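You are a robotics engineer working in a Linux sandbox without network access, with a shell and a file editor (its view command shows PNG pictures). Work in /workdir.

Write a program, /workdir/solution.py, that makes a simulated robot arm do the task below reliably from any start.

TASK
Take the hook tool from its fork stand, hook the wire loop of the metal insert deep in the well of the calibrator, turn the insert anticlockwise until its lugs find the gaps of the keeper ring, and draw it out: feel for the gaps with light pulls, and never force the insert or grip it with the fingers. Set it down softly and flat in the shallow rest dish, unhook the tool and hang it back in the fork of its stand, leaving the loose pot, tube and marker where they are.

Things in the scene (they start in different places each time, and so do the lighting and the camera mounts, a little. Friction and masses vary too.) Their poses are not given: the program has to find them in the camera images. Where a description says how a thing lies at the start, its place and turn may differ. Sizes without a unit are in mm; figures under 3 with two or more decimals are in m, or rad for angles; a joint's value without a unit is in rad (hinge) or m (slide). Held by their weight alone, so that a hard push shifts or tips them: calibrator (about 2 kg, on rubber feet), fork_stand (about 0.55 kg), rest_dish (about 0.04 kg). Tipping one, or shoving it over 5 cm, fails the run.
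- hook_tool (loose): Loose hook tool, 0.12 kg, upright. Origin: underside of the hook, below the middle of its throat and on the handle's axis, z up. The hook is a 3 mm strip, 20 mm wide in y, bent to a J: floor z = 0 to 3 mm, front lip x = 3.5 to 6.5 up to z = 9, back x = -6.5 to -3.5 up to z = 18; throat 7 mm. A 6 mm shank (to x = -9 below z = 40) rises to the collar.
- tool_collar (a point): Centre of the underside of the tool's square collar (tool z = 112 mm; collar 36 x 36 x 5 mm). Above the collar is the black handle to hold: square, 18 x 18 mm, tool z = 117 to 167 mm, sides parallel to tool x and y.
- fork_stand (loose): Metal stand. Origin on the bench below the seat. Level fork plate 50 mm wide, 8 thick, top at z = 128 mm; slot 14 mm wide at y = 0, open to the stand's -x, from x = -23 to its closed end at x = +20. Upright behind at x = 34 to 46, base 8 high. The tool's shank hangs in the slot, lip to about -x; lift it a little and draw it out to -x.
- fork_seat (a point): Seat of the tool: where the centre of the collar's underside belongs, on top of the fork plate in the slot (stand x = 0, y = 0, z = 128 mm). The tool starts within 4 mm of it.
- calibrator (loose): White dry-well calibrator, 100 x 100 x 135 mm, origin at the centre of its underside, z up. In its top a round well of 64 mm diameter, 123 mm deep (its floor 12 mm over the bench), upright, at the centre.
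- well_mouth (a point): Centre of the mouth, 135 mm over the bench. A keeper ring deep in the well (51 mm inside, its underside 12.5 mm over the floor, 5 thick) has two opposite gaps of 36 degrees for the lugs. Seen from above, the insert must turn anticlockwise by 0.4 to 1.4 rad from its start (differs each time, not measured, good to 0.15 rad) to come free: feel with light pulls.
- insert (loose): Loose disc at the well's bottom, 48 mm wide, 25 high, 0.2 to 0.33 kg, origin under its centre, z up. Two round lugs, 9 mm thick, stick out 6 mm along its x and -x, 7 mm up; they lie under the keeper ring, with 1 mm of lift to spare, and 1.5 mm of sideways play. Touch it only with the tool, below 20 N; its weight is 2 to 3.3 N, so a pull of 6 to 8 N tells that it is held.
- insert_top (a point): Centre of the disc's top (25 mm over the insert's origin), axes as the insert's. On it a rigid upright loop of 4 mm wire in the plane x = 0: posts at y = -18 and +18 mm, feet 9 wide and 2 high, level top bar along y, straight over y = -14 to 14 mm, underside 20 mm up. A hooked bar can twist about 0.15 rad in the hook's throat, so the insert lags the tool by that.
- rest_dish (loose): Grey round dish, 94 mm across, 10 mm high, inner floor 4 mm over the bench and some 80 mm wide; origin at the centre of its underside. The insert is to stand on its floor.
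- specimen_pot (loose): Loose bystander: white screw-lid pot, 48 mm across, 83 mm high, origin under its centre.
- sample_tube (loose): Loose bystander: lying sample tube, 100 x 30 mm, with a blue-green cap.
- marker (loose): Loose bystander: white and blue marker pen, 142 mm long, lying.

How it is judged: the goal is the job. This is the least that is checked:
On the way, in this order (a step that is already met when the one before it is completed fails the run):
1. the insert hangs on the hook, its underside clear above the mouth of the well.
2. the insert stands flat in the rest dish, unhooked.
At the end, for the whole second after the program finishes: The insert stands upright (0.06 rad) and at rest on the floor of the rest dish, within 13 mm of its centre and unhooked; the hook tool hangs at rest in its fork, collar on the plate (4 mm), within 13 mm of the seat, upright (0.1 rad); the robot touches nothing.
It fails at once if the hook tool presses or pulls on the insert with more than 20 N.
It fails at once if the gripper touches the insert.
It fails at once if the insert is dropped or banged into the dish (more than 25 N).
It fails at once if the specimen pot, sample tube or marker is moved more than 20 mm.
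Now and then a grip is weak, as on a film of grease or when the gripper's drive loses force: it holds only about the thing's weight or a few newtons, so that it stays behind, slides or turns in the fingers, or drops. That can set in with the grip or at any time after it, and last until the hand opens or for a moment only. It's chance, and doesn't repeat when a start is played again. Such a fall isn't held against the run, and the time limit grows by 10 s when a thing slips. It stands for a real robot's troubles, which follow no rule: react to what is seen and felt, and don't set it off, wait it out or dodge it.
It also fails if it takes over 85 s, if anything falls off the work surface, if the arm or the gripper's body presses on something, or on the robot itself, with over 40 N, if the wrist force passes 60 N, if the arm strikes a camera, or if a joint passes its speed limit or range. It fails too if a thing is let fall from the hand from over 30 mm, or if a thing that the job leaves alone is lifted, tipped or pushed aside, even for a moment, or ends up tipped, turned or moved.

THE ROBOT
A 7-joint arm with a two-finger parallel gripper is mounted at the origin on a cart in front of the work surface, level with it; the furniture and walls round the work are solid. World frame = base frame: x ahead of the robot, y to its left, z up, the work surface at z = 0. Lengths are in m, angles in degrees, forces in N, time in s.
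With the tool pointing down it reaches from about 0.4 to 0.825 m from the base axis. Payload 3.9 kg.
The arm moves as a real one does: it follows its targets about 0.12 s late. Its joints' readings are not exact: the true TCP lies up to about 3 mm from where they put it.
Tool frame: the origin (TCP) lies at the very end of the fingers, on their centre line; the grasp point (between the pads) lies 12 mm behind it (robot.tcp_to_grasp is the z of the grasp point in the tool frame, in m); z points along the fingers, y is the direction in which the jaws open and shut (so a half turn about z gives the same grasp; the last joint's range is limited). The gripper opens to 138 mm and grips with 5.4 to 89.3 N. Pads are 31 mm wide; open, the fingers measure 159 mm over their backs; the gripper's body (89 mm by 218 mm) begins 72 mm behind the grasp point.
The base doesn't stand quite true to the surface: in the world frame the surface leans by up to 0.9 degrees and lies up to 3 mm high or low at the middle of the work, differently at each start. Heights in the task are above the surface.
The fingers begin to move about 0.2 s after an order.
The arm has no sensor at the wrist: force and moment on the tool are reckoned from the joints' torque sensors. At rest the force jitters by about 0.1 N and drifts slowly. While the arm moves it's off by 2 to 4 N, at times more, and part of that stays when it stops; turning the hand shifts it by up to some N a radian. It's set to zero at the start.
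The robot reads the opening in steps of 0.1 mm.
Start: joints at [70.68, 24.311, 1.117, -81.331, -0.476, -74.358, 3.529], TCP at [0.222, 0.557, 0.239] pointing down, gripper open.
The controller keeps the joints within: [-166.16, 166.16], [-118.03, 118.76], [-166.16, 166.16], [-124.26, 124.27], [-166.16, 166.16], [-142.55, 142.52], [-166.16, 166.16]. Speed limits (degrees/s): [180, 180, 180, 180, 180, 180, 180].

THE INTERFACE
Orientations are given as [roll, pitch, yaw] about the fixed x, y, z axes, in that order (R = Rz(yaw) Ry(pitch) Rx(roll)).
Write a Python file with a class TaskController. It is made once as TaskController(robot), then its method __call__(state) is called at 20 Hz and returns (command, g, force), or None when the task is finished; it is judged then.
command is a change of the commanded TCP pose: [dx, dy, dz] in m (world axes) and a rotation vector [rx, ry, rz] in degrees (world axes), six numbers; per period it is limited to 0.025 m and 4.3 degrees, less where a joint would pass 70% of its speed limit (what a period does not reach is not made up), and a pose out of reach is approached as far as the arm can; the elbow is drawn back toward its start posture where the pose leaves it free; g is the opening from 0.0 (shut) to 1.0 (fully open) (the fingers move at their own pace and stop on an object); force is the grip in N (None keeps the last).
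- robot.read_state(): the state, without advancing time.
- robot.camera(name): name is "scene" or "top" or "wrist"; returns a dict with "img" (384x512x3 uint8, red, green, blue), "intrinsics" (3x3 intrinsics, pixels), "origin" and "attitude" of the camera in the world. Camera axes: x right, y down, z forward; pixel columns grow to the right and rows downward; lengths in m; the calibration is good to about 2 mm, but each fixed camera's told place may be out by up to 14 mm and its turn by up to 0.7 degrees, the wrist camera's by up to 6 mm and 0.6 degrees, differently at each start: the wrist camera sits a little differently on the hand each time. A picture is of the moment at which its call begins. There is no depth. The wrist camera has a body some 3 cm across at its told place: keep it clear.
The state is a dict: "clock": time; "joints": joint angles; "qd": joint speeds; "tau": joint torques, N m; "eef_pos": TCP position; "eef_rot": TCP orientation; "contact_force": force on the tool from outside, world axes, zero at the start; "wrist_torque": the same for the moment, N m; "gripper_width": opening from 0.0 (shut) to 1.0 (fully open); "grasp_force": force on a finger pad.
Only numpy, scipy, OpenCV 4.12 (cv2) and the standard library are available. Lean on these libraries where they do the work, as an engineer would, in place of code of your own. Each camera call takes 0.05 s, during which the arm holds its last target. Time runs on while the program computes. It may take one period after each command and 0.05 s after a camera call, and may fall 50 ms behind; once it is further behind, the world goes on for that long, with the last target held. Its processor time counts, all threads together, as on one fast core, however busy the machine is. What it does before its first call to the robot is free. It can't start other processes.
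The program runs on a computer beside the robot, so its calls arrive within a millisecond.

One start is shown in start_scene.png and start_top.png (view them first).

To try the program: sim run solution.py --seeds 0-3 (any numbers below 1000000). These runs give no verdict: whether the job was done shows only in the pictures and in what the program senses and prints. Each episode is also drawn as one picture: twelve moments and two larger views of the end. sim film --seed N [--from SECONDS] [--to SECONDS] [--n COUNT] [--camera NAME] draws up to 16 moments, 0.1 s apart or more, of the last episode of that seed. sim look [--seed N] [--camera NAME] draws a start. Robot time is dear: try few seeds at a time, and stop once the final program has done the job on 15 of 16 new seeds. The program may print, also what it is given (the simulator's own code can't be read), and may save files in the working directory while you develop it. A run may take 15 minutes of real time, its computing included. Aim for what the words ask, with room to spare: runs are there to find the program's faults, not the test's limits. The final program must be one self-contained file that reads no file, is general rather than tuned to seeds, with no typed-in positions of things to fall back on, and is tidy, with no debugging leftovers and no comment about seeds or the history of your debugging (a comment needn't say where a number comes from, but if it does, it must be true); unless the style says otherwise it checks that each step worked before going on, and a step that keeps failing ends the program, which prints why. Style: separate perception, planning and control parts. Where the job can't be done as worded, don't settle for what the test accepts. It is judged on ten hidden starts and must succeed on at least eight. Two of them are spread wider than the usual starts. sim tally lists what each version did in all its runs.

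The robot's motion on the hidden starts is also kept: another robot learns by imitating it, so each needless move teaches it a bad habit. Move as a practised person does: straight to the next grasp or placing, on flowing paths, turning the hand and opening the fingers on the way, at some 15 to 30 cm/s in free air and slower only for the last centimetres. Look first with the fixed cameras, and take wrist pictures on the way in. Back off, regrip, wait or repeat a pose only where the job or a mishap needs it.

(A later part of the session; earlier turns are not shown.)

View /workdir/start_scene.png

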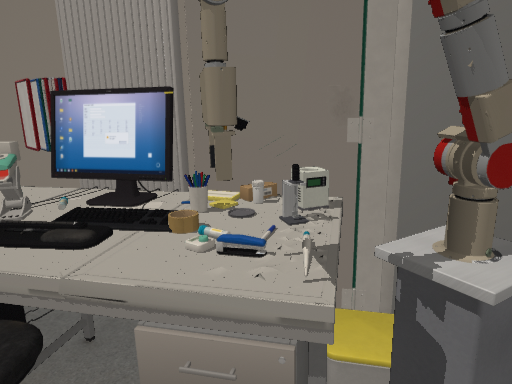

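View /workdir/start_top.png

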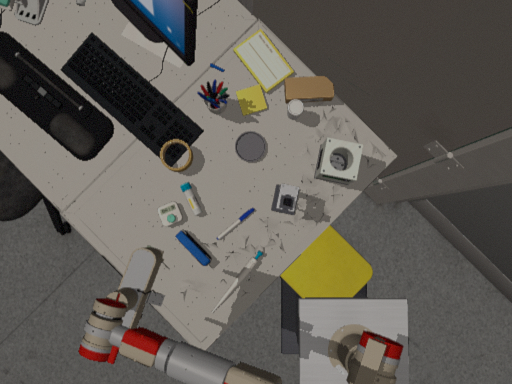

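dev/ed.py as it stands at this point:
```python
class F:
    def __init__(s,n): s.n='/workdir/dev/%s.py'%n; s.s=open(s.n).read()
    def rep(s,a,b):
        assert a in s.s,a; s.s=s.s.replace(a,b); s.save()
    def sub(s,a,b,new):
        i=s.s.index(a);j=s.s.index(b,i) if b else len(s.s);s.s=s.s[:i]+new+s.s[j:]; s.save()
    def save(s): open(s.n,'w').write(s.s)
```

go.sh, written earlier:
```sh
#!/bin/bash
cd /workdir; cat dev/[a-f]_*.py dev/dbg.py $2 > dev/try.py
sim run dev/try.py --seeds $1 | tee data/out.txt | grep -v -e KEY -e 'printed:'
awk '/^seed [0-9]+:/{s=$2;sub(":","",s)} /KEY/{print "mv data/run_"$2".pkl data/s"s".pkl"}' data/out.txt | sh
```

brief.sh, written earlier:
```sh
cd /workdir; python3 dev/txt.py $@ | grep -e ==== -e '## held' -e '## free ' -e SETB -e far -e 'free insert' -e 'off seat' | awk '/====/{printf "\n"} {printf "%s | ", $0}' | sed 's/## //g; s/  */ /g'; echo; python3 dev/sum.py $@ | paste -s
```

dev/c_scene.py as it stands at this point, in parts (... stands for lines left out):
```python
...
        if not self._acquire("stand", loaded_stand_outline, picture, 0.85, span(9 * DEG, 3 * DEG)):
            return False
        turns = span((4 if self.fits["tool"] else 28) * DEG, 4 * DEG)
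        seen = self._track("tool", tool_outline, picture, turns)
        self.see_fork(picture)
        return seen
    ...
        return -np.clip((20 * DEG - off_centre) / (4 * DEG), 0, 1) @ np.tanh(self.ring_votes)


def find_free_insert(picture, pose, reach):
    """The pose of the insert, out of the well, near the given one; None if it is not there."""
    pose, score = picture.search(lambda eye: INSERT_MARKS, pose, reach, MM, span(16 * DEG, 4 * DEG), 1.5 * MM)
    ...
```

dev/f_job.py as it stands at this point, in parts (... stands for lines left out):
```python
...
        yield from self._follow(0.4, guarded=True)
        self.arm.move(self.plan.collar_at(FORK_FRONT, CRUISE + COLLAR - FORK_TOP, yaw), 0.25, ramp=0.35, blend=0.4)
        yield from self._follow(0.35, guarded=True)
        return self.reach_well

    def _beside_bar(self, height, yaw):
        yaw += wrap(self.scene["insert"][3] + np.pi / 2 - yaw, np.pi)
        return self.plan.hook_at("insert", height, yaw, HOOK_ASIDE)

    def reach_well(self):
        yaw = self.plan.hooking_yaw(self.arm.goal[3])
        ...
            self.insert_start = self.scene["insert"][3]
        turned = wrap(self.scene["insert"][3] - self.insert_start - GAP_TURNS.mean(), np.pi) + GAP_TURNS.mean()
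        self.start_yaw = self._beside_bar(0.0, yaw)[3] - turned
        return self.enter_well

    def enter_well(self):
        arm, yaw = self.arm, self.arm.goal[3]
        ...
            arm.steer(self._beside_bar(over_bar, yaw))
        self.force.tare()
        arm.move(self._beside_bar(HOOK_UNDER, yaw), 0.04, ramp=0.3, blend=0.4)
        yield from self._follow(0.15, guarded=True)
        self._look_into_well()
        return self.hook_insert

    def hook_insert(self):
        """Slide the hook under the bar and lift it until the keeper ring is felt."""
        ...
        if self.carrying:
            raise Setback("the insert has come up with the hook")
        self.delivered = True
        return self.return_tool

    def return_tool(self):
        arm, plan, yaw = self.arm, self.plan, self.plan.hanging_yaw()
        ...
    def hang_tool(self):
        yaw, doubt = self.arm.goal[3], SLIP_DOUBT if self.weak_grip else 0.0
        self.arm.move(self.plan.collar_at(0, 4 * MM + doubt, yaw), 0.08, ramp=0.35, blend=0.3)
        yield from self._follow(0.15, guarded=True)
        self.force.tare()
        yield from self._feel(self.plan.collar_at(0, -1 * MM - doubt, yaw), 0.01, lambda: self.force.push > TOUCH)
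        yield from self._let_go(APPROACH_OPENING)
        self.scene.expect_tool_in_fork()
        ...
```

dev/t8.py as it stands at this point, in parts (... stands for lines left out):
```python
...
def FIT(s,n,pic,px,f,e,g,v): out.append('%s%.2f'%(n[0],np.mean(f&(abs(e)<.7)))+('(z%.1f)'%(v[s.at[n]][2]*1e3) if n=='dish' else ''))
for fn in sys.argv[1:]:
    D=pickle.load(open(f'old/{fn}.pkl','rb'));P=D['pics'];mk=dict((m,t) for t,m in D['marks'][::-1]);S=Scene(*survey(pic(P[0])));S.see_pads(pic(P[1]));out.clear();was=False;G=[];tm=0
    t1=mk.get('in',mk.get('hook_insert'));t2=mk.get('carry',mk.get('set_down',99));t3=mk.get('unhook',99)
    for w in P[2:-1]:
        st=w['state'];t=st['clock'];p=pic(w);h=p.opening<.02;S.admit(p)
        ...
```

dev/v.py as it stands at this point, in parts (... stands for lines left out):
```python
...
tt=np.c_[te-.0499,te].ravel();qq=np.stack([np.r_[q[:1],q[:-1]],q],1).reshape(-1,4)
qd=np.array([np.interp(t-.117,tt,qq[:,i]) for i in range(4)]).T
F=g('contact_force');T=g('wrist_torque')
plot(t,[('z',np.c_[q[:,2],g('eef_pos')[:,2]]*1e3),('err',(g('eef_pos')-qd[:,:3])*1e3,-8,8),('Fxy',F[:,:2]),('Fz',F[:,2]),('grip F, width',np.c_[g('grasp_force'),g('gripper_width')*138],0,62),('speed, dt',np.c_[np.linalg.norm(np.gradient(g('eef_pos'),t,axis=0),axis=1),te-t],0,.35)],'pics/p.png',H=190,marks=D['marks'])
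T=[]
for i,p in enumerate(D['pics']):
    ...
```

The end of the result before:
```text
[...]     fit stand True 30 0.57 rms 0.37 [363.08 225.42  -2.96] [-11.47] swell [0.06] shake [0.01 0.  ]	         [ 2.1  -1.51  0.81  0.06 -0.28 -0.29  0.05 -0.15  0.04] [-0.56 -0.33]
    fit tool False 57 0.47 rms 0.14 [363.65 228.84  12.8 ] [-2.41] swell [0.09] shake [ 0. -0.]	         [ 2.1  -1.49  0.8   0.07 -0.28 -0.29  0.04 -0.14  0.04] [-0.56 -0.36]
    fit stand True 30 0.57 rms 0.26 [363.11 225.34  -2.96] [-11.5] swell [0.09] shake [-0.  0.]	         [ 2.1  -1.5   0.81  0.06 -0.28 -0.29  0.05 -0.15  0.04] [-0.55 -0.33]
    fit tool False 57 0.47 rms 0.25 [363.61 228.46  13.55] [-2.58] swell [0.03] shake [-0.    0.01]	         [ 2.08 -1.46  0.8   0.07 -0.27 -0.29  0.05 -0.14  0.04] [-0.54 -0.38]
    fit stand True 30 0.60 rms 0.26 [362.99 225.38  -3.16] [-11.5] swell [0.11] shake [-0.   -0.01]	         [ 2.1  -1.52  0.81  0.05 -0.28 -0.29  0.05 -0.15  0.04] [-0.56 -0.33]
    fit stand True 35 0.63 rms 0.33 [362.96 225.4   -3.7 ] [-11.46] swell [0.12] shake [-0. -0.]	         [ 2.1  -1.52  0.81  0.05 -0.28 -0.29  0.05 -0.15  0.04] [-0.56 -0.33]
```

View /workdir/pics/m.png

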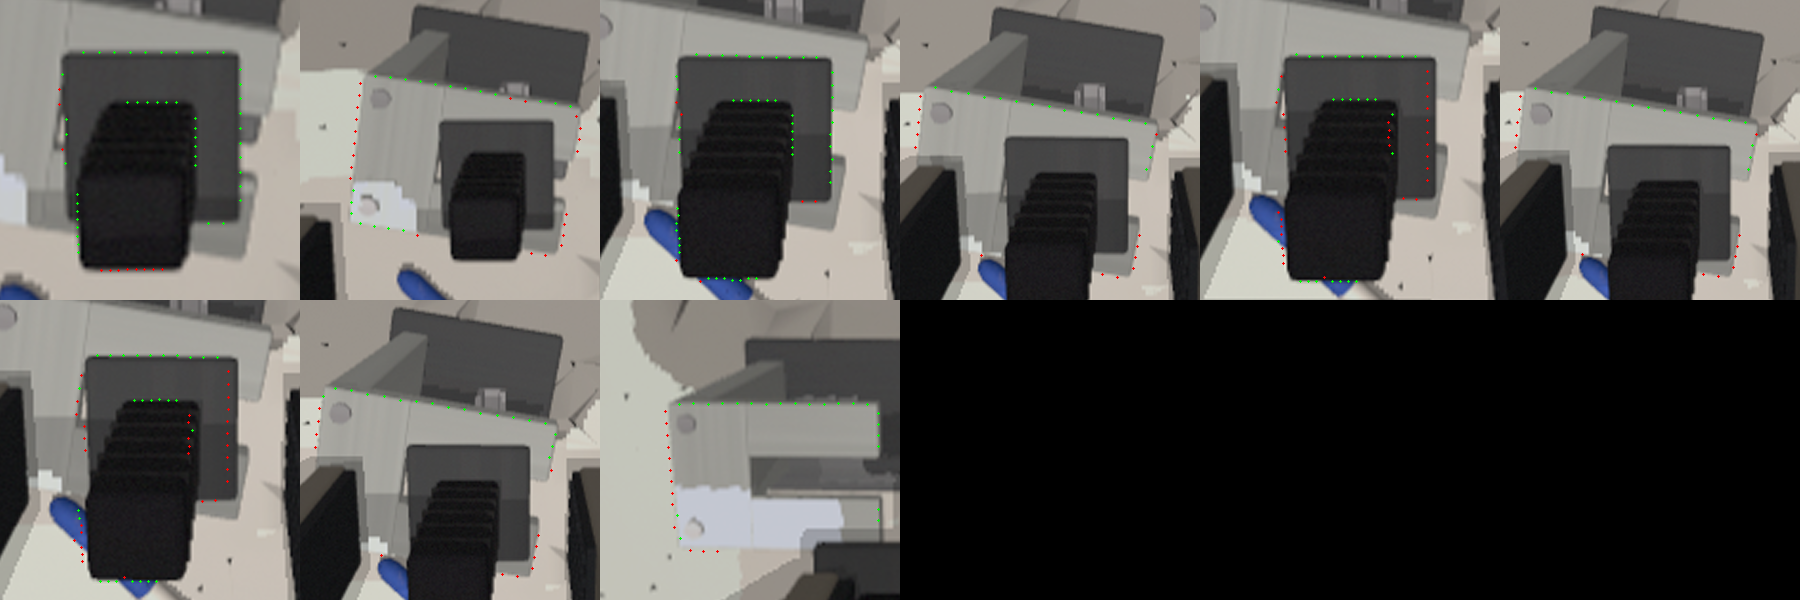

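```bash
cd /workdir/dev; export OMP_NUM_THREADS=1; python3 - <<'E'
from ed import F
c=F('c_scene');c.rep('tool_outline, picture, turns)','tool_outline, picture, turns, reaches=(5.0, 2.5, 1.5))')
j=F('f_job');j.rep('''        yield from self._follow(0.15, guarded=True)
        self.force.tare()
        yield from self._feel(self.plan.collar_at''','''        yield from self._follow(0.15, guarded=True)
        yield from self._steady(2.5 * MM, guarded=True)
        self.force.tare()
        yield from self._feel(self.plan.collar_at''')
inj='''
_T2=TaskController
class TaskController(_T2):
    todo=%r; weak=False; mode=%r; done=False
    def __call__(s,st):
        m=[x for x in _D['marks'] if x[1] not in ('held','free')]
        if s.todo and m and m[-1][1]==s.todo[0][0] and st['clock']-m[-1][0]>s.todo[0][1]: s.weak=True; s.todo=s.todo[1:]
        if st['gripper_width']*138>21: s.weak=False
        if s.weak: st=dict(st,grasp_force=5.)
        if s.scene and s.mode=='blind': s.scene.see_ring=lambda p:None
        if s.mode=='blind' and m and m[-1][1]=='hook_insert' and not s.done:
            s.done=True; s.scene.shift('insert',np.r_[rot_z(s.arm.goal[3]+s.plan.lip_turn)@[-.005,0,0],0])
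        r=super().__call__(st)
        return r and (r[0],r[1],5.4 if s.weak else r[2])
'''
open('iA.txt','w').write(inj%([('reach_well',.6),('enter_well',1.0),('free_insert',.8),('set_down',.8)],''))
open('iB.txt','w').write(inj%([('hook_insert',1.6),('draw_out',1.4),('unhook',.3),('return_tool',.6)],''))
open('iC.txt','w').write(inj%([],'blind'))
E
cd ..; dev/go.sh 15 dev/iA.txt; dev/go.sh 16 dev/iB.txt; dev/go.sh 0 dev/iC.txt; for s in 15 16 0; do python3 dev/v.py $s; cp pics/p.png pics/p$s.png; done; python3 -c "
import cv2,numpy as np
cv2.imwrite('pics/p.png',np.vstack([cv2.imread('pics/p%s.png'%k)[r] for k in (15,16,0) for r in (slice(0,190),slice(380,760))]))"; sh dev/brief.sh 15 16 0
```

View /workdir/pics/p.png

```text
seed 15: ran (50.73 s, 0.53 s of it while the program computed)
  peaks (forces smoothed over 0.04 s; joint_speed as a share of its limit): {'wrist_N': 9.17, 'joint_speed': 0.42}
    grip_tool: the grip has lost its force
    reach_well: the grip has lost its force
    enter_well: the grip has lost its force
    free_insert: the grip has lost its force
    set_down: the grip has lost its force
    set_down: the grip is still in doubt
    Stopped: the tool is not seen in its seat after it was let go.
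seed 15 drawn, picture: /workdir/pics/film_26_15.png
1 run
seed 16: ran (47.39 s, 0.49 s of it while the program computed)
  peaks (forces smoothed over 0.04 s; joint_speed as a share of its limit): {'wrist_N': 8.65, 'joint_speed': 0.59}
    hook_insert: the grip has lost its force
    draw_out: the grip has lost its force
    unhook: the grip has lost its force
    return_tool: the grip has lost its force
    Done: the insert stands in the dish and the tool hangs in its fork.
seed 16 drawn, picture: /workdir/pics/film_27_16.png
1 run
seed 0: ran (12.88 s, 0.53 s of it while the program computed)
  peaks (forces smoothed over 0.04 s; joint_speed as a share of its limit): {'wrist_N': 14.31, 'joint_speed': 0.35}
    free_insert: the tool has run into something
    free_insert: the tool has run into something
    free_insert: the tool has run into something
    free_insert: the tool has run into something
    Stopped: free_insert keeps failing: the tool has run into something.
seed 0 drawn, picture: /workdir/pics/film_28_0.png
1 run

==== seed 15 | 4.88 SETBACK the grip has lost its force | 5.13 far 0.83 [ 0.86 -0.08 -10.81 0.57] | 5.13 far 0.91 [ 1.28 -0.23 -10.41 -0.94] | 5.13 far 0.83 [ 0.86 -0.08 -10.81 0.57] | 9.98 SETBACK the grip has lost its force | 10.33 far 0.85 [-0.27 -0.57 -9.04 -0.61] | 10.33 far 0.85 [ 0.09 -0.5 -9.85 -0.81] | 10.33 far 0.93 [ 0.2 -0.32 -10.27 -1.39] | 18.78 SETBACK the grip has lost its force | 22.63 far 0.78 [ -1.56 -0.43 -10.29 -0.55] | 22.63 far 0.83 [ -1.09 -0.38 -11.32 -0.89] | 22.63 far 0.78 [ -1.56 -0.43 -10.29 -0.55] | 23.08 far 0.76 [ -1.6 -0.46 -10.2 -0.58] | 23.08 far 0.76 [ -1.19 -0.4 -11.03 -0.79] | 23.08 far 0.8 [ -1.08 -0.4 -11.35 -1.29] | 24.83 free -1.6 [-0.81 0.5 -3.29] | 26.33 held -6.4 [ 0.17 -0.02 0.17] | 26.33 far 0.67 [-1.87 -0.28 -9.52 -0.17] | 26.33 far 0.67 [ -1.31 -0.32 -10.73 -0.62] | 26.33 far 0.67 [-1.87 -0.28 -9.52 -0.17] | 27.18 SETBACK the grip has lost its force | 27.43 far 0.72 [-1.89 -0.06 -9.89 0.08] |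 27.43 far 0.7 [ -1.18 -0.3 -11.41 -0.42] | 27.43 far 0.72 [-1.89 -0.06 -9.89 0.08] | 31.13 far 0.78 [-0.67 0.14 -8.11 0.01] | 31.13 far 0.78 [-0.12 0.12 -9.28 -0.44] | 31.13 far 0.8 [ 0.02 0.09 -9.89 -1.04] | 32.73 free -1.5 [ 1. 0.68 -3.58] | 34.18 far 0.72 [ 0.05 -0.43 -10.02 -0.72] | 34.18 far 0.83 [ 0.36 -0.45 -10.66 -0.88] | 34.18 far 0.78 [ 0.51 -0.44 -11.07 -1.52] | 36.13 free -2.6 [0.33 0.3 1.67] | 36.13 far 0.78 [-0.04 -0.5 -9.7 -0.65] | 36.13 far 0.7 [ 2.22 -0.36 -12.12 0.97] | 36.13 far 0.78 [ 0.51 -0.42 -10.98 -1.42] | 37.88 free insert 0.49 0.6 [529.51 187.04 106.88] | 38.68 SETBACK the grip has lost its force | 39.23 far 0.74 [ -1.47 -0.2 -10.32 0.56] | 39.23 far 0.72 [-1.88 -0.3 -9.49 0.67] | 39.23 far 0.8 [-0.2 -0.42 -9.48 -5.37] | 39.98 far 0.61 [-2.12 -0.34 -8.69 0.36] | 39.98 far 0.61 [-2.12 -0.34 -8.69 0.36] | 39.98 far 0.85 [-0.98 -0.57 -7.69 -4.77] | 41.13 SETBACK the grip is still in doubt | 41.23 far 0.63 [-1.9 -0.41 -8.98 0.38] | 41.23 far 0.65 [-1.57 -0.32 -9.64 0.31] | 41.23 far 0.63 [-1.4 -0.46 -8.78 -1.68] | 43.83 far 0.28 [-0.29 -0.46 9.87 0.01] | 43.83 far 0.3 [ 6.95 -0.29 -11.3 0.57] | 43.83 far 0.35 [-0.6 -0.36 10.68 14.51] | 44.93 far 0.0 [ -0.02 0. -12.52 0.61] | 44.93 far 0.42 [-7.62 0.61 -9.74 0.51] | 44.93 far 0.43 [ -0.29 0.53 -18.52 -13.49] | 44.93 free insert 0.55 1.0 [491.28 324.02 -2.45] | 46.63 far 0.0 [ -0.02 0. -15.52 0.61] | 46.63 far 0.31 [ -7.93 0.65 -10.04 0.47] | 46.63 far 0.52 [ -0.36 0.52 -18.4 -13.6 ] | 49.38 off seat [0. 0. 0.41] | 
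==== seed 16 | 4.69 far 0.7 [ 1.2 -0.36 -13.77 -0.04] | 4.69 far 0.7 [ 1.2 -0.36 -13.77 -0.04] | 4.69 far 0.7 [ 1.2 -0.36 -13.77 -0.04] | 9.54 SETBACK the grip has lost its force | 14.84 free -1.0 [-0.05 -0.1 -3.72] | 16.34 held -6.3 [-0.23 -0.05 0.02] | 19.39 free -2.1 [ 0.12 -0.94 2.08] | 20.84 SETBACK the grip has lost its force | 28.39 free -0.5 [ 0.19 -1.12 -3.66] | 30.79 free -2.5 [ 0.08 -0.89 2.15] | 32.54 free insert 0.59 0.65 [607.71 189.94 115.01] | 35.94 SETBACK the grip has lost its force | 40.34 free insert 0.7 0.71 [555.08 -15.93 7.14] | 40.99 SETBACK the grip has lost its force | 42.99 far 0.91 [ 0.99 -0.38 -5.15 -0.37] | 42.99 far 0.91 [ 1.92 -0.23 -7.16 -0.72] | 42.99 far 0.91 [ 0.99 -0.38 -5.15 -0.37] | 46.04 off seat [ 0.01 0.74 -0.97] | 
==== seed 0 | 9.73 free -1.1 [-0.98 0.05 -4.17] | 10.93 held -6.1 [-1.22 0.03 -1.37] | 11.13 SETBACK the tool has run into something | 11.28 SETBACK the tool has run into something | 11.43 SETBACK the tool has run into something | 11.58 SETBACK the tool has run into something | 
15 grip 0.0 45.0 17.5 60.0	16 grip 0.0 45.0 17.8 26.1	0 grip 45.0 45.1 17.8 17.8
```

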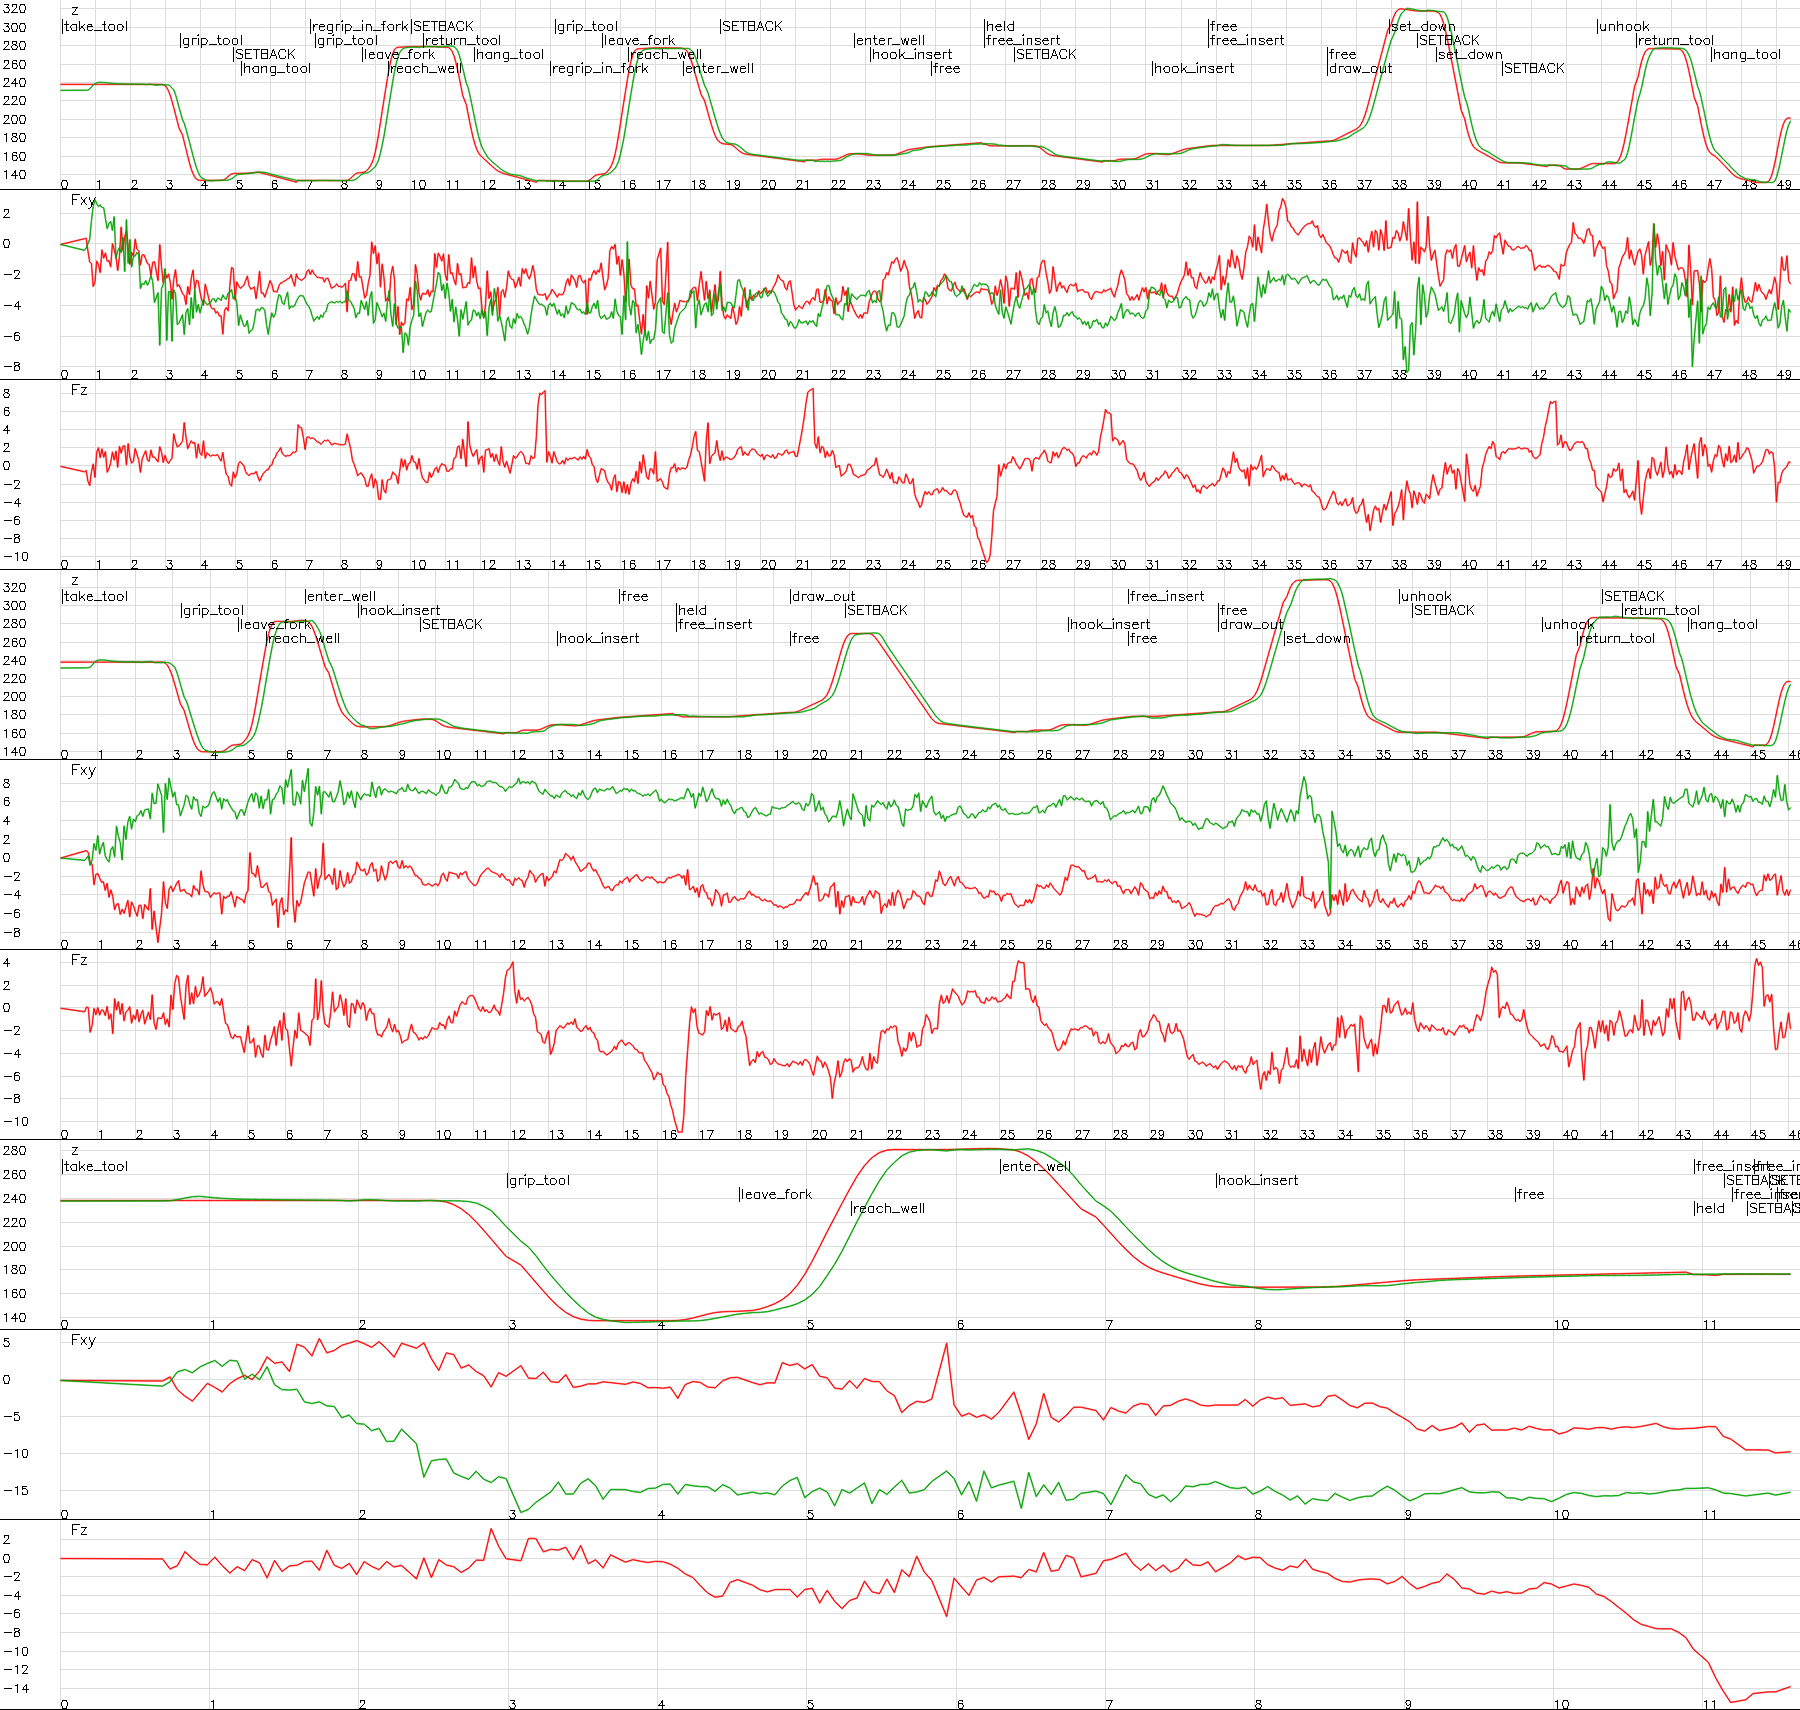

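View /workdir/pics/film_26_15.png

```bash
cd /workdir; cat dev/f_job.py
```

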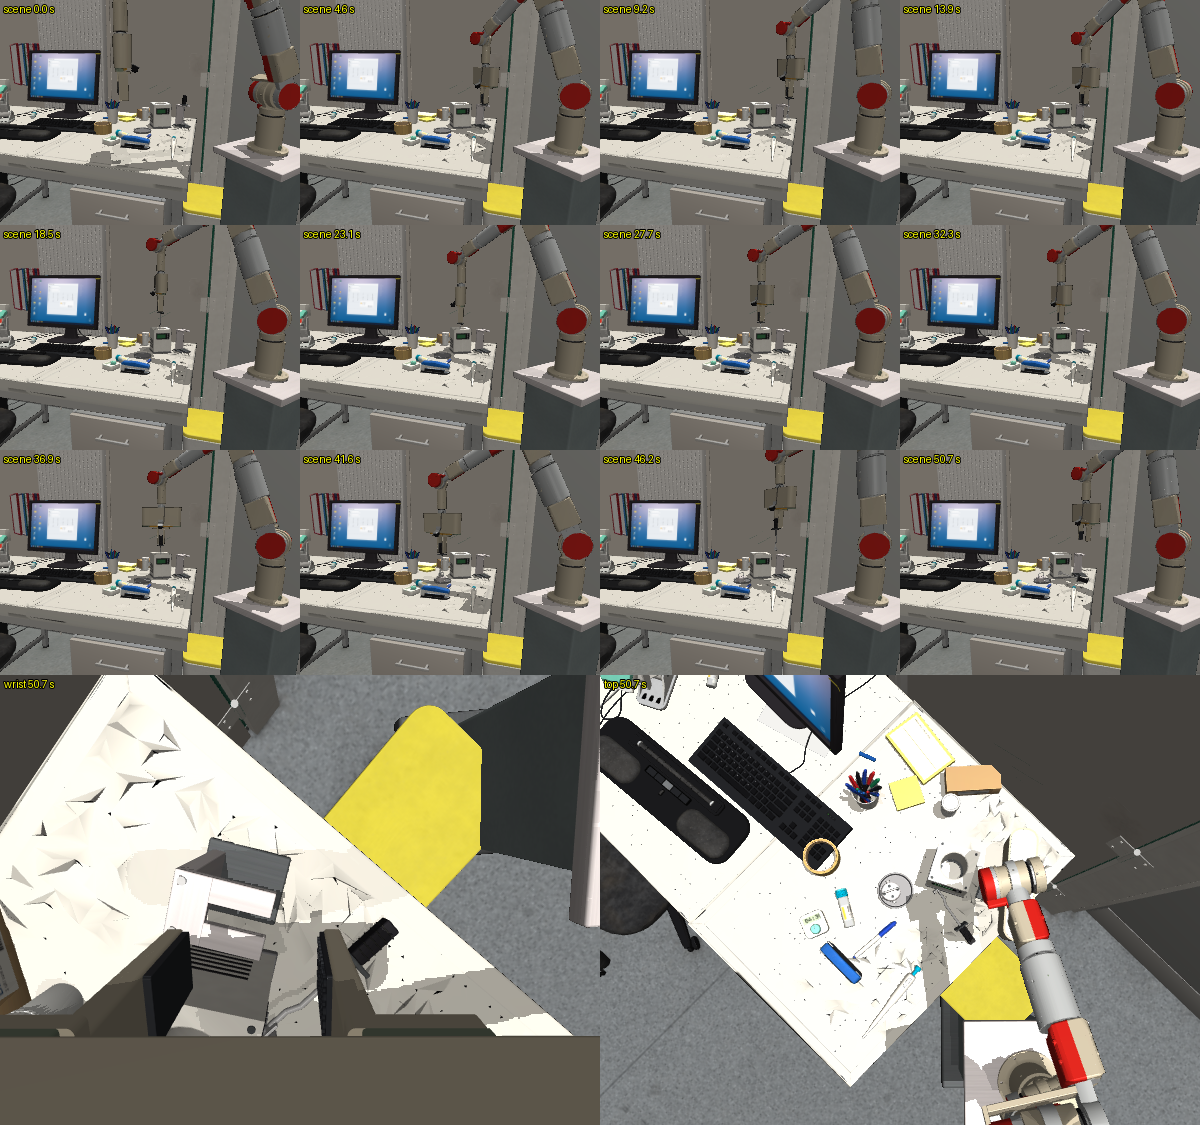

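```text
# ======================================================================================
# The job
# ======================================================================================
GRIP_FORCE = 45.0
APPROACH_OPENING = 60 * MM
REGRIP_OPENING = 26 * MM  # the standing tool cannot topple between the jaws
SLACK = 2.2 * MM  # the hook is lowered by this much from a pull, to turn the insert unloaded
SLIP_DOUBT = 4 * MM  # in the tool's height after a slip
LIGHT_PULL = 6.0
TOUCH = 4.0
OBSTRUCTION = 10.0
TRIES = 4


class Setback(Exception):
    """A step has gone wrong in a way that another try may mend."""


class Slipped(Setback):
    """The tool has moved in the fingers."""


class Weakened(Slipped):
    """The fingers have lost their force."""


class TaskController:
    """Runs the steps. Each is a generator that yields once per period and returns the next step."""

    def __init__(self, robot):
        self.robot = robot
        self.arm, self.force = Arm(), ForceSense()
        self.state = self.scene = self.plan = None
        self.opening = FULL_OPENING
        self.holding = self.carrying = self.delivered = self.seen_in_dish = False
        self.fresh_grip = False  # not yet seen by the camera
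        self.weak_grip = False  # known, and being dealt with
        self.stand_at_grasp = None
        self.insert_start = None  # the insert's yaw as first found ...
        self.start_yaw = 0.0  # ... and the hand's yaw that goes with it
        self.tried = []  # the insert's turns at which it has been pulled
        self.ring_stop = HANG + 1 * MM  # hook height over the insert's seat at which the ring holds it
        self.slack_force = 0.0  # force reading while the empty hook rises
        self.job = self._run()

    def __call__(self, state):
        self.state = state
        self.arm.sense(state)
        self.force.sense(state)
        try:
            next(self.job)
        except StopIteration:
            return None
        except StepFailed as failure:
            print(f"Stopped: {failure}.")
            return None
        return self.arm.command(self.robot.read_state()["clock"]), self.opening / FULL_OPENING, GRIP_FORCE

    def _run(self):
        top = self._picture("top")
        self.scene = Scene(*survey(top))
        self.plan = Planner(self.scene, bench_edges(top))
        if not self.scene.see_pads(self._picture("wrist")):
            raise StepFailed("the wrist camera does not show the finger pads")
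        step, setback, failures = self.take_tool, None, Counter()
        while step:
            try:
                if setback:
                    step, setback = (yield from self._recover(step, setback)), None
                MARK(step.__name__)  #DEV
                step = yield from step()
            except Setback as mishap:
                setback = mishap
                print(f"{step.__name__}: {setback}")
                MARK("SETBACK", setback)  #DEV
                failures[step] += 1
                if failures[step] >= TRIES:
                    raise StepFailed(f"{step.__name__} keeps failing: {setback}") from None
        if not self.seen_in_dish:
            raise StepFailed("the tool is back in its fork, but the insert was not seen in the dish")
        print("Done: the insert stands in the dish and the tool hangs in its fork.")

    # ---- Waiting and looking -----------------------------------------------------------

    @property
    def _width(self):
        return self.state["gripper_width"] * FULL_OPENING

    @property
    def _firm(self):
        return self.state["grasp_force"] > 0.85 * GRIP_FORCE and abs(self._width - HANDLE_WIDTH) < 3 * MM

    def _tool_point(self, height, name):
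        """Where the point at this height on the tool's axis is going, from a thing's origin."""
        goal = self.arm.goal
        return goal[:3] + self.scene.tool_offset(height, goal[3]) - self.scene[name][:3]

    def _tick(self, guarded=False):
        """Let a period pass, watching the grip and, if guarded, the force."""
        yield
        if self.holding and self._width < HANDLE_WIDTH - 4 * MM:
            self.holding = False
            raise Slipped("the tool has left the fingers")
        if self.holding and not self.weak_grip and not self._firm:
            raise Weakened("the grip has lost its force")
        if guarded and max(abs(self.force.push), self.force.knock) > OBSTRUCTION:
            self.arm.recoil()
            raise Setback("the tool has run into something")

    def _follow(self, time_left=0.0, guarded=False):
        """Follow the planned moves until only this much time is left of them."""
        while self.arm.time_left > time_left + PERIOD / 2:
            yield from self._tick(guarded)

    def _follow_into_view(self, name, height, time_left):
        """Follow the moves likewise, and further if the wrist camera does not yet see the thing."""
        yield from self._follow(time_left)
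        yield from self._wait_for(lambda: self.scene.in_view(name, height, self.arm.measured), self.arm.time_left)

    def _wait_for(self, condition, timeout, guarded=False):
        for _ in range(round(timeout / PERIOD)):
            if condition():
                break
            yield from self._tick(guarded)
        return condition()

    def _steady(self, tolerance, guarded=False):
        """Go on as soon as the arm no longer sways off its path."""
        yield from self._wait_for(lambda: np.linalg.norm(self.arm.error[:3]) < tolerance, 1.0, guarded)

    def _feel(self, goal, speed, felt):
        """Creep to the goal, or until the force tells of a contact. True on contact."""
        self.arm.move(goal, speed, ramp=0.1, blend=0.15)
        yield from self._wait_for(lambda: felt() or self.arm.time_left < 1.5 * PERIOD, 15.0)
        if felt():
            self.arm.recoil()
        return felt()

    def _picture(self, name):
        state = self.robot.read_state()
        return Picture(self.robot.camera(name), state, hand_twist(state))

    def _look(self):
        """A wrist picture, which also serves to check the tool's place in the fingers."""
        picture = self._picture("wrist")
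        self.scene.admit(picture)
        if self.holding:
            fresh, self.fresh_grip = self.fresh_grip, False
            if self.scene.see_grip(picture, fresh) and not self.weak_grip:
                raise Slipped("the tool has moved in the fingers")
        self.scene.mask_hand(picture, self.holding, self.carrying)
        return picture

    def _look_into_well(self):
        picture = self._look()
        if self.scene.see_calibrator(picture):
            self.scene.see_insert(picture)
            self.scene.see_ring(picture)
        return picture

    # ---- Small actions -----------------------------------------------------------------

    def _travel(self, goal):
        self.arm.move(goal, 0.28, ramp=0.55, blend=0.35)

    def _close_on_tool(self, tool_origin):
        self.opening = 0.0
        yield from self._wait_for(lambda: self._firm, 0.9)
        if abs(self._width - HANDLE_WIDTH) > 3 * MM:
            raise Setback("the fingers have missed the handle")
        self.scene.take_hold(self.arm.measured, tool_origin)
        self.holding, self.fresh_grip, self.weak_grip = True, True, False

    def _let_go(self, opening):
        self.holding, self.opening = False, opening
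        if not (yield from self._wait_for(lambda: self._width > HANDLE_WIDTH + 6 * MM, 2.0)):
            raise StepFailed("the fingers do not open")

    def _pull(self, goal, speed=3 * MM):
        """Lift the hook slowly to the goal. True if the insert is held, and so stops it."""
        held = yield from self._feel(goal, speed, lambda: self.force.push < -LIGHT_PULL)
        MARK("held" if held else "free", np.round(self.force.push, 1), (self.arm.measured - self.plan.hook_at("insert", self.ring_stop, goal[3]))[:3] / MM)  #DEV
        return held

    def _withdraw_hook(self, name, floor):
        """From under the bar of the insert, which stands at floor over a thing's origin: aside and up."""
        yaw = self.arm.goal[3]
        if self._tool_point(0.0, name)[2] < floor + BAR_UNDERSIDE:
            self.arm.move(self.plan.hook_at(name, floor + HOOK_UNDER, yaw, HOOK_ASIDE), 0.04, ramp=0.25, blend=0.1)
            yield from self._follow(0.1, guarded=True)
        self.arm.move(self.plan.hook_at(name, CRUISE, yaw, HOOK_ASIDE), 0.22, ramp=0.45, blend=0.1)

    # ---- Steps -------------------------------------------------------------------------

    def take_tool(self):
        arm, scene, plan = self.arm, self.scene, self.plan
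        yaw = plan.grasp_yaw()
        self.opening = APPROACH_OPENING
        hover = (arm.goal - plan.grasp(yaw))[2] * UP
        self._travel(plan.grasp(yaw) + hover)
        for time_left in (0.9, 0.45, 0.0):
            yield from self._follow_into_view("stand", FORK_TOP, time_left)
            picture = self._look()
            if scene.see_tool_in_fork(picture):
                arm.steer(np.r_[plan.grasp(yaw)[:2], arm.goal[2], plan.grasp(yaw)[3]])
                yield
                scene.see_dish(picture)
                yield
                if scene.see_calibrator(picture):
                    scene.see_ring(picture)
                if arm.time_left < 0.6:
                    break
        if not scene.fits["tool"]:
            raise Setback("the wrist camera does not show the tool in the fork")
        arm.move(plan.grasp(yaw), 0.15, blend=0.4)
        yield from self._follow(0.6)
        scene.see_tool_in_fork(self._look())
        arm.steer(plan.grasp(yaw))
        return self.grip_tool

    def grip_tool(self):
        arm, scene, plan = self.arm, self.scene, self.plan
        yaw = arm.goal[3]
        self.force.tare()
        yield from self._follow(guarded=True)
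        yield from self._steady(2 * MM)
        scene.see_tool_in_fork(self._look())
        if np.linalg.norm((plan.grasp(yaw) - arm.goal)[:3]) > 3 * MM:
            arm.steer(plan.grasp(yaw))
            yield from self._follow()
        yield from self._close_on_tool(scene["tool"][:3])
        plan.note_grasp(yaw)
        self.stand_at_grasp = scene["stand"]
        self.force.tare()
        arm.move(plan.collar_at(0, 8 * MM, yaw), 0.05, ramp=0.22)
        yield from self._follow(guarded=True)
        self._look()
        return self.leave_fork

    def leave_fork(self):
        yaw = self.arm.goal[3]
        self.arm.move(self.plan.collar_at(FORK_FRONT, 30 * MM, yaw), 0.14, ramp=0.3)
        yield from self._follow(0.4, guarded=True)
        self.arm.move(self.plan.collar_at(FORK_FRONT, CRUISE + COLLAR - FORK_TOP, yaw), 0.25, ramp=0.35, blend=0.4)
        yield from self._follow(0.35, guarded=True)
        return self.reach_well

    def _beside_bar(self, height, yaw):
        yaw += wrap(self.scene["insert"][3] + np.pi / 2 - yaw, np.pi)
        return self.plan.hook_at("insert", height, yaw, HOOK_ASIDE)

    def reach_well(self):
        yaw = self.plan.hooking_yaw(self.arm.goal[3])
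        self._travel(self._beside_bar(CRUISE - WELL_FLOOR, yaw))
        for time_left in (0.7, 0.3, 0.0):
            yield from self._follow_into_view("well", WELL_MOUTH, time_left)
            picture = self._look_into_well()
            if self.scene.fits["insert"] and self.arm.time_left < 0.5:
                break
            self.arm.steer(self._beside_bar(CRUISE - WELL_FLOOR, yaw))
            yield from self._tick()
            self.scene.see_dish(picture)
        if not self.scene.fits["insert"]:
            raise Setback("the wrist camera does not show the insert in the well")
        if self.insert_start is None:
            self.insert_start = self.scene["insert"][3]
        turned = wrap(self.scene["insert"][3] - self.insert_start - GAP_TURNS.mean(), np.pi) + GAP_TURNS.mean()
        self.start_yaw = self._beside_bar(0.0, yaw)[3] - turned
        return self.enter_well

    def enter_well(self):
        arm, yaw = self.arm, self.arm.goal[3]
        over_bar = BAR_UNDERSIDE + 8 * MM
        if self._tool_point(0.0, "insert")[2] > over_bar:
            arm.move(self._beside_bar(over_bar, yaw), 0.14, blend=0.3)
            yield from self._follow(0.55)
            self._look_into_well()
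            arm.steer(self._beside_bar(over_bar, yaw))
        self.force.tare()
        arm.move(self._beside_bar(HOOK_UNDER, yaw), 0.04, ramp=0.3, blend=0.4)
        yield from self._follow(0.15, guarded=True)
        self._look_into_well()
        return self.hook_insert

    def hook_insert(self):
        """Slide the hook under the bar and lift it until the keeper ring is felt."""
        arm, plan, yaw = self.arm, self.plan, self.arm.goal[3]
        unturned = yaw - self.start_yaw < GAP_TURNS[0] / 2
        name, floor = ("insert", 0.0) if self.scene.fits["insert"] else ("well", WELL_FLOOR)
        yield from self._steady(2.5 * MM, guarded=True)
        arm.move(plan.hook_at(name, floor + HOOK_UNDER, yaw), 0.03, ramp=0.3, blend=0.15)
        yield from self._follow(0.1, guarded=True)
        yield from self._steady(1.2 * MM, guarded=True)
        arm.move(plan.hook_at(name, floor + self.ring_stop - 6 * MM, yaw), 0.015, ramp=0.2, blend=0.1)
        yield from self._follow(0.1, guarded=True)
        self.force.tare()
        held = yield from self._pull(plan.hook_at(name, floor + self.ring_stop - 3 * MM, yaw), 5 * MM)
        if not held:
            self.force.tare(limit=2.0)
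            held = unturned and (yield from self._pull(plan.hook_at(name, floor + self.ring_stop + 5 * MM, yaw)))
        if unturned or held:
            surplus = (arm.measured - plan.hook_at(name, floor + self.ring_stop, yaw))[2]
            self._look()
            if not held:
                raise Setback("the hook has missed the loop")
            if surplus < -4 * MM:
                raise Setback("the hook's lip has caught under the bar")
            self.ring_stop += surplus
        self.slack_force = self.force.zero
        return self.free_insert

    def free_insert(self):
        """Turn the insert on a slack hook and try it with a light pull, until it comes."""
        arm, plan = self.arm, self.plan

        def over_stop(height, yaw):
            return plan.hook_at("well", WELL_FLOOR + self.ring_stop + height, yaw)

        def turn_to(turn):
            onward = turn + TWIST_LAG > arm.goal[3] - self.start_yaw
            yaw = self.start_yaw + turn + (TWIST_LAG if onward else -TWIST_LAG)
            arm.move(over_stop(-SLACK, yaw), 0.02, blend=0.25, turn_rate=45 * DEG)

        self.scene.forget_insert()
        while True:
            arm.move(over_stop(-SLACK, arm.goal[3]), 0.02, ramp=0.15, blend=0.05)
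            turn = plan.next_turn(self.insert_start, self.tried)
            turn_to(turn)
            yield from self._follow(0.3, guarded=True)
            self.scene.see_ring(self._look())
            better = plan.next_turn(self.insert_start, self.tried)
            if better > turn + 0.06:
                turn = better
                turn_to(turn)
            yield from self._follow(guarded=True)
            self.force.tare()
            self.force.zero = min(self.force.zero, self.slack_force + 0.5)
            held = yield from self._pull(over_stop(2.5 * MM, arm.goal[3]))
            self._look()
            if not held:
                return self.draw_out
            self.tried.append(turn)

    def draw_out(self):
        arm, plan, yaw = self.arm, self.plan, self.arm.goal[3]
        past_ring = WELL_FLOOR + HANG + 20 * MM
        if self._tool_point(0.0, "well")[2] < past_ring:
            arm.move(plan.hook_at("well", past_ring, yaw), 0.02, ramp=0.3)
        arm.move(plan.hook_at("well", CRUISE + HANG, yaw), 0.15, blend=0.3)
        yield from self._follow(0.4, guarded=True)
        self.carrying = self._insert_hangs(self._look()) or self.force.mean_push < -2.0
        LOG("weight", self.force.mean_push)  #DEV
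        if not self.carrying:
            raise Setback("the insert does not hang on the hook")
        return self.set_down

    def _insert_hangs(self, picture):
        yaw = self.arm.measured[3]
        hanging = np.r_[picture.hand[0] + self.scene.tool_offset(0.0, yaw), yaw + np.pi / 2] - HANG * UP
        return find_free_insert(picture, hanging, 5 * MM) is not None

    def set_down(self):
        arm, scene, plan, yaw = self.arm, self.scene, self.plan, self.arm.goal[3]
        nearly_down = DISH_FLOOR + HANG + 8 * MM
        if np.linalg.norm(self._tool_point(0.0, "dish")[:2]) > 15 * MM:
            yaw = plan.dish_yaw(yaw)
            self._travel(plan.hook_at("dish", CRUISE + HANG, yaw))
            yield from self._follow(0.35)
            scene.see_dish(self._look())
        if self._tool_point(0.0, "dish")[2] > nearly_down:
            arm.move(plan.hook_at("dish", nearly_down, yaw), 0.2, ramp=0.45, blend=0.3)
            yield from self._follow(0.45)
            scene.see_dish(self._look())
            if "dish" not in scene.acquired:
                raise StepFailed("the wrist camera does not show the dish")
            arm.steer(plan.hook_at("dish", nearly_down, yaw))
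        yield from self._follow(0.3)
        self.force.tare()
        arm.move(plan.hook_at("dish", DISH_FLOOR + HOOK_UNDER, yaw), 0.022, ramp=0.2, blend=0.3)
        yield from self._follow(0.1, guarded=True)
        self.carrying = False
        if self.weak_grip:
            raise Slipped("the grip is still in doubt")
        self._look()
        return self.unhook

    def unhook(self):
        self.force.tare()
        yield from self._withdraw_hook("dish", DISH_FLOOR)
        yield from self._follow(0.45, guarded=True)
        picture = self._look()
        standing = np.r_[self.scene["dish"][:3], self.arm.goal[3] + np.pi / 2] + DISH_FLOOR * UP
        self.seen_in_dish = find_free_insert(picture, standing, 8 * MM) is not None
        self.carrying = not self.seen_in_dish and self._insert_hangs(picture)
        if self.carrying:
            raise Setback("the insert has come up with the hook")
        self.delivered = True
        return self.return_tool

    def return_tool(self):
        arm, plan, yaw = self.arm, self.plan, self.plan.hanging_yaw()
        self.scene.realign("stand", self.stand_at_grasp)
        self._travel(plan.collar_at(FORK_FRONT, CRUISE + COLLAR - FORK_TOP, yaw))
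        arm.move(plan.collar_at(FORK_FRONT, 30 * MM, yaw), 0.2, blend=0.35)
        yield from self._follow(0.55)
        self.scene.see_fork(self._look())
        arm.steer(plan.collar_at(FORK_FRONT, 30 * MM, yaw))
        self.force.tare()
        yield from self._follow(0.3, guarded=True)
        yield from self._steady(3 * MM, guarded=True)
        return self.hang_tool

    def hang_tool(self):
        yaw, doubt = self.arm.goal[3], SLIP_DOUBT if self.weak_grip else 0.0
        self.arm.move(self.plan.collar_at(0, 4 * MM + doubt, yaw), 0.08, ramp=0.35, blend=0.3)
        yield from self._follow(0.15, guarded=True)
        yield from self._steady(2.5 * MM, guarded=True)
        self.force.tare()
        yield from self._feel(self.plan.collar_at(0, -1 * MM - doubt, yaw), 0.01, lambda: self.force.push > TOUCH)
        yield from self._let_go(APPROACH_OPENING)
        self.scene.expect_tool_in_fork()
        if not self.delivered:
            return self.regrip_in_fork
        self.arm.move(self.arm.goal + 70 * MM * UP, 0.2, ramp=0.35)
        yield from self._follow()
        seen = self.scene.see_tool_in_fork(self._look())
        off_seat = self.scene["tool"] - self.scene["stand"] - (FORK_TOP - COLLAR) * UP
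        LOG("off seat", off_seat[:3] / MM)  #DEV
        if not seen or np.linalg.norm(off_seat[:3]) > 10 * MM:
            raise StepFailed("the tool is not seen in its seat after it was let go")
        return None

    # ---- Recovery ----------------------------------------------------------------------

    def regrip_in_fork(self):
        self.opening = APPROACH_OPENING
        yield from self._wait_for(lambda: self._width > APPROACH_OPENING - 3 * MM, 1.0)
        if self.scene.see_tool_in_fork(self._look()):
            grasp = self.plan.grasp(self.arm.goal[3])
            if np.linalg.norm((grasp - self.arm.goal)[:2]) < 12 * MM:
                self.arm.steer(grasp)
                return self.grip_tool
        self._rise(self.plan.grasp(0.0)[2] + 80 * MM - self.arm.goal[2])
        return self.take_tool

    def _rise(self, height):
        if height > 5 * MM:
            self.arm.move(self.arm.goal + height * UP, 0.18)

    def _regrip_standing(self, name, *floors):
        """Stand the tool on the insert, which sits at one of these heights on a thing, and grip it anew."""
        arm, scene, yaw = self.arm, self.scene, self.arm.goal[3]
        tops = np.array(floors) + DISC_TOP

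        def lowered_to(height):
            return arm.goal + min(height - self._tool_point(0.0, name)[2], 0) * UP

        self.force.tare()
        arm.move(lowered_to(tops.max() + SLIP_DOUBT + 2 * MM), 0.06, ramp=0.3)
        yield from self._follow(0.15, guarded=True)
        self.force.tare()
        yield from self._feel(lowered_to(tops.min() - SLIP_DOUBT), 5 * MM, lambda: self.force.push > TOUCH)
        standing = arm.measured[:3] + scene.tool_offset(0.0, yaw)
        standing[:2] = (arm.measured[:3] + scene.tool_offset(GRIP_POINT, yaw) - GRIP_POINT * scene.up)[:2]
        standing[2] = min(scene[name][2] + tops, key=lambda top: abs(top - standing[2]))
        yield from self._let_go(REGRIP_OPENING)
        arm.move(np.r_[standing + GRIP_DEPTH * scene.up, yaw], 0.08, ramp=0.15)
        yield from self._follow()
        yield from self._close_on_tool(standing)
        self.force.tare()
        arm.move(arm.goal + (HOOK_UNDER - DISC_TOP) * UP, 0.02, ramp=0.2)
        yield from self._follow(guarded=True)
        self._look()

    def _recover(self, step, setback):
        """Stop, see how things stand, and return the step to go on with."""
        was_weak, self.weak_grip = self.weak_grip, True
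        self.arm.brake()
        yield from self._follow()
        if not self.holding:
            if step in (self.take_tool, self.grip_tool, self.leave_fork, self.hang_tool):
                self.scene.expect_tool_in_fork()
                return self.regrip_in_fork
            raise StepFailed("the tool has dropped where it cannot be taken up again")
        yield from self._wait_for(lambda: np.linalg.norm((self.arm.measured - self.arm.goal)[:3]) < 2 * MM, 0.3)
        held = self.scene["held"]
        self._look()
        seen_to_slip = type(setback) is Slipped or np.any(np.abs(self.scene["held"] - held)[:3] > 1.5 * MM)
        self.weak_grip = was_weak or seen_to_slip or not self._firm
        if step in (self.set_down, self.unhook):
            return (yield from self._recover_at_dish(setback))
        in_well = self._tool_point(0.0, "well")[2] < WELL_MOUTH
        if step in (self.hook_insert, self.free_insert, self.draw_out) or (step == self.enter_well and in_well):
            return (yield from self._recover_in_well(step, setback))
        collar = self._tool_point(COLLAR, "stand")
        if np.linalg.norm(collar[:2]) < FORK_FRONT + 10 * MM and collar[2] < FORK_TOP + 70 * MM:
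            self.force.tare()
            return self.hang_tool
        self._rise(CRUISE - self._tool_point(0.0, "well")[2])
        return self.return_tool if self.weak_grip or self.delivered else self.reach_well

    def _recover_in_well(self, step, setback):
        arm = self.arm
        if self.weak_grip:
            if step in (self.free_insert, self.draw_out):
                arm.move(arm.goal - np.clip(arm.goal[3] - self.start_yaw, 0, TWIST_LAG) * TURN, 0.02, ramp=0.2)
            yield from self._regrip_standing("well", WELL_FLOOR, ON_RING if step == self.draw_out else 0.0)
            if self._tool_point(0.0, "well")[2] > WELL_FLOOR + DISC_TOP + ON_RING / 2 and step == self.draw_out:
                return step
            return self.enter_well if step == self.enter_well else self.hook_insert
        if isinstance(setback, Slipped) or step == self.free_insert:
            return step
        if step == self.draw_out and self._tool_point(0.0, "well")[2] < WELL_MOUTH:
            self.tried.append(arm.goal[3] - self.start_yaw - TWIST_LAG)
            return self.free_insert
        if step == self.hook_insert:
            arm.move(arm.goal + (HOOK_UNDER - self._tool_point(0.0, "insert")[2]) * UP, 0.02, ramp=0.2)
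            yield from self._follow()
            self.force.tare()
            yield from self._withdraw_hook("insert", 0.0)
        self._rise(CRUISE - self._tool_point(0.0, "well")[2])
        self.scene.forget_insert()
        return self.reach_well

    def _recover_at_dish(self, setback):
        height = self._tool_point(0.0, "dish")[2] - DISH_FLOOR
        if self.carrying and height > HANG - 2 * MM:
            return self.set_down
        if self.carrying and not isinstance(setback, Slipped):
            self.scene.shift("dish", (height - DISC_TOP) * UP)
        self.carrying = False
        if height < BAR_UNDERSIDE and self.weak_grip:
            yield from self._regrip_standing("dish", DISH_FLOOR)
        return self.unhook
```

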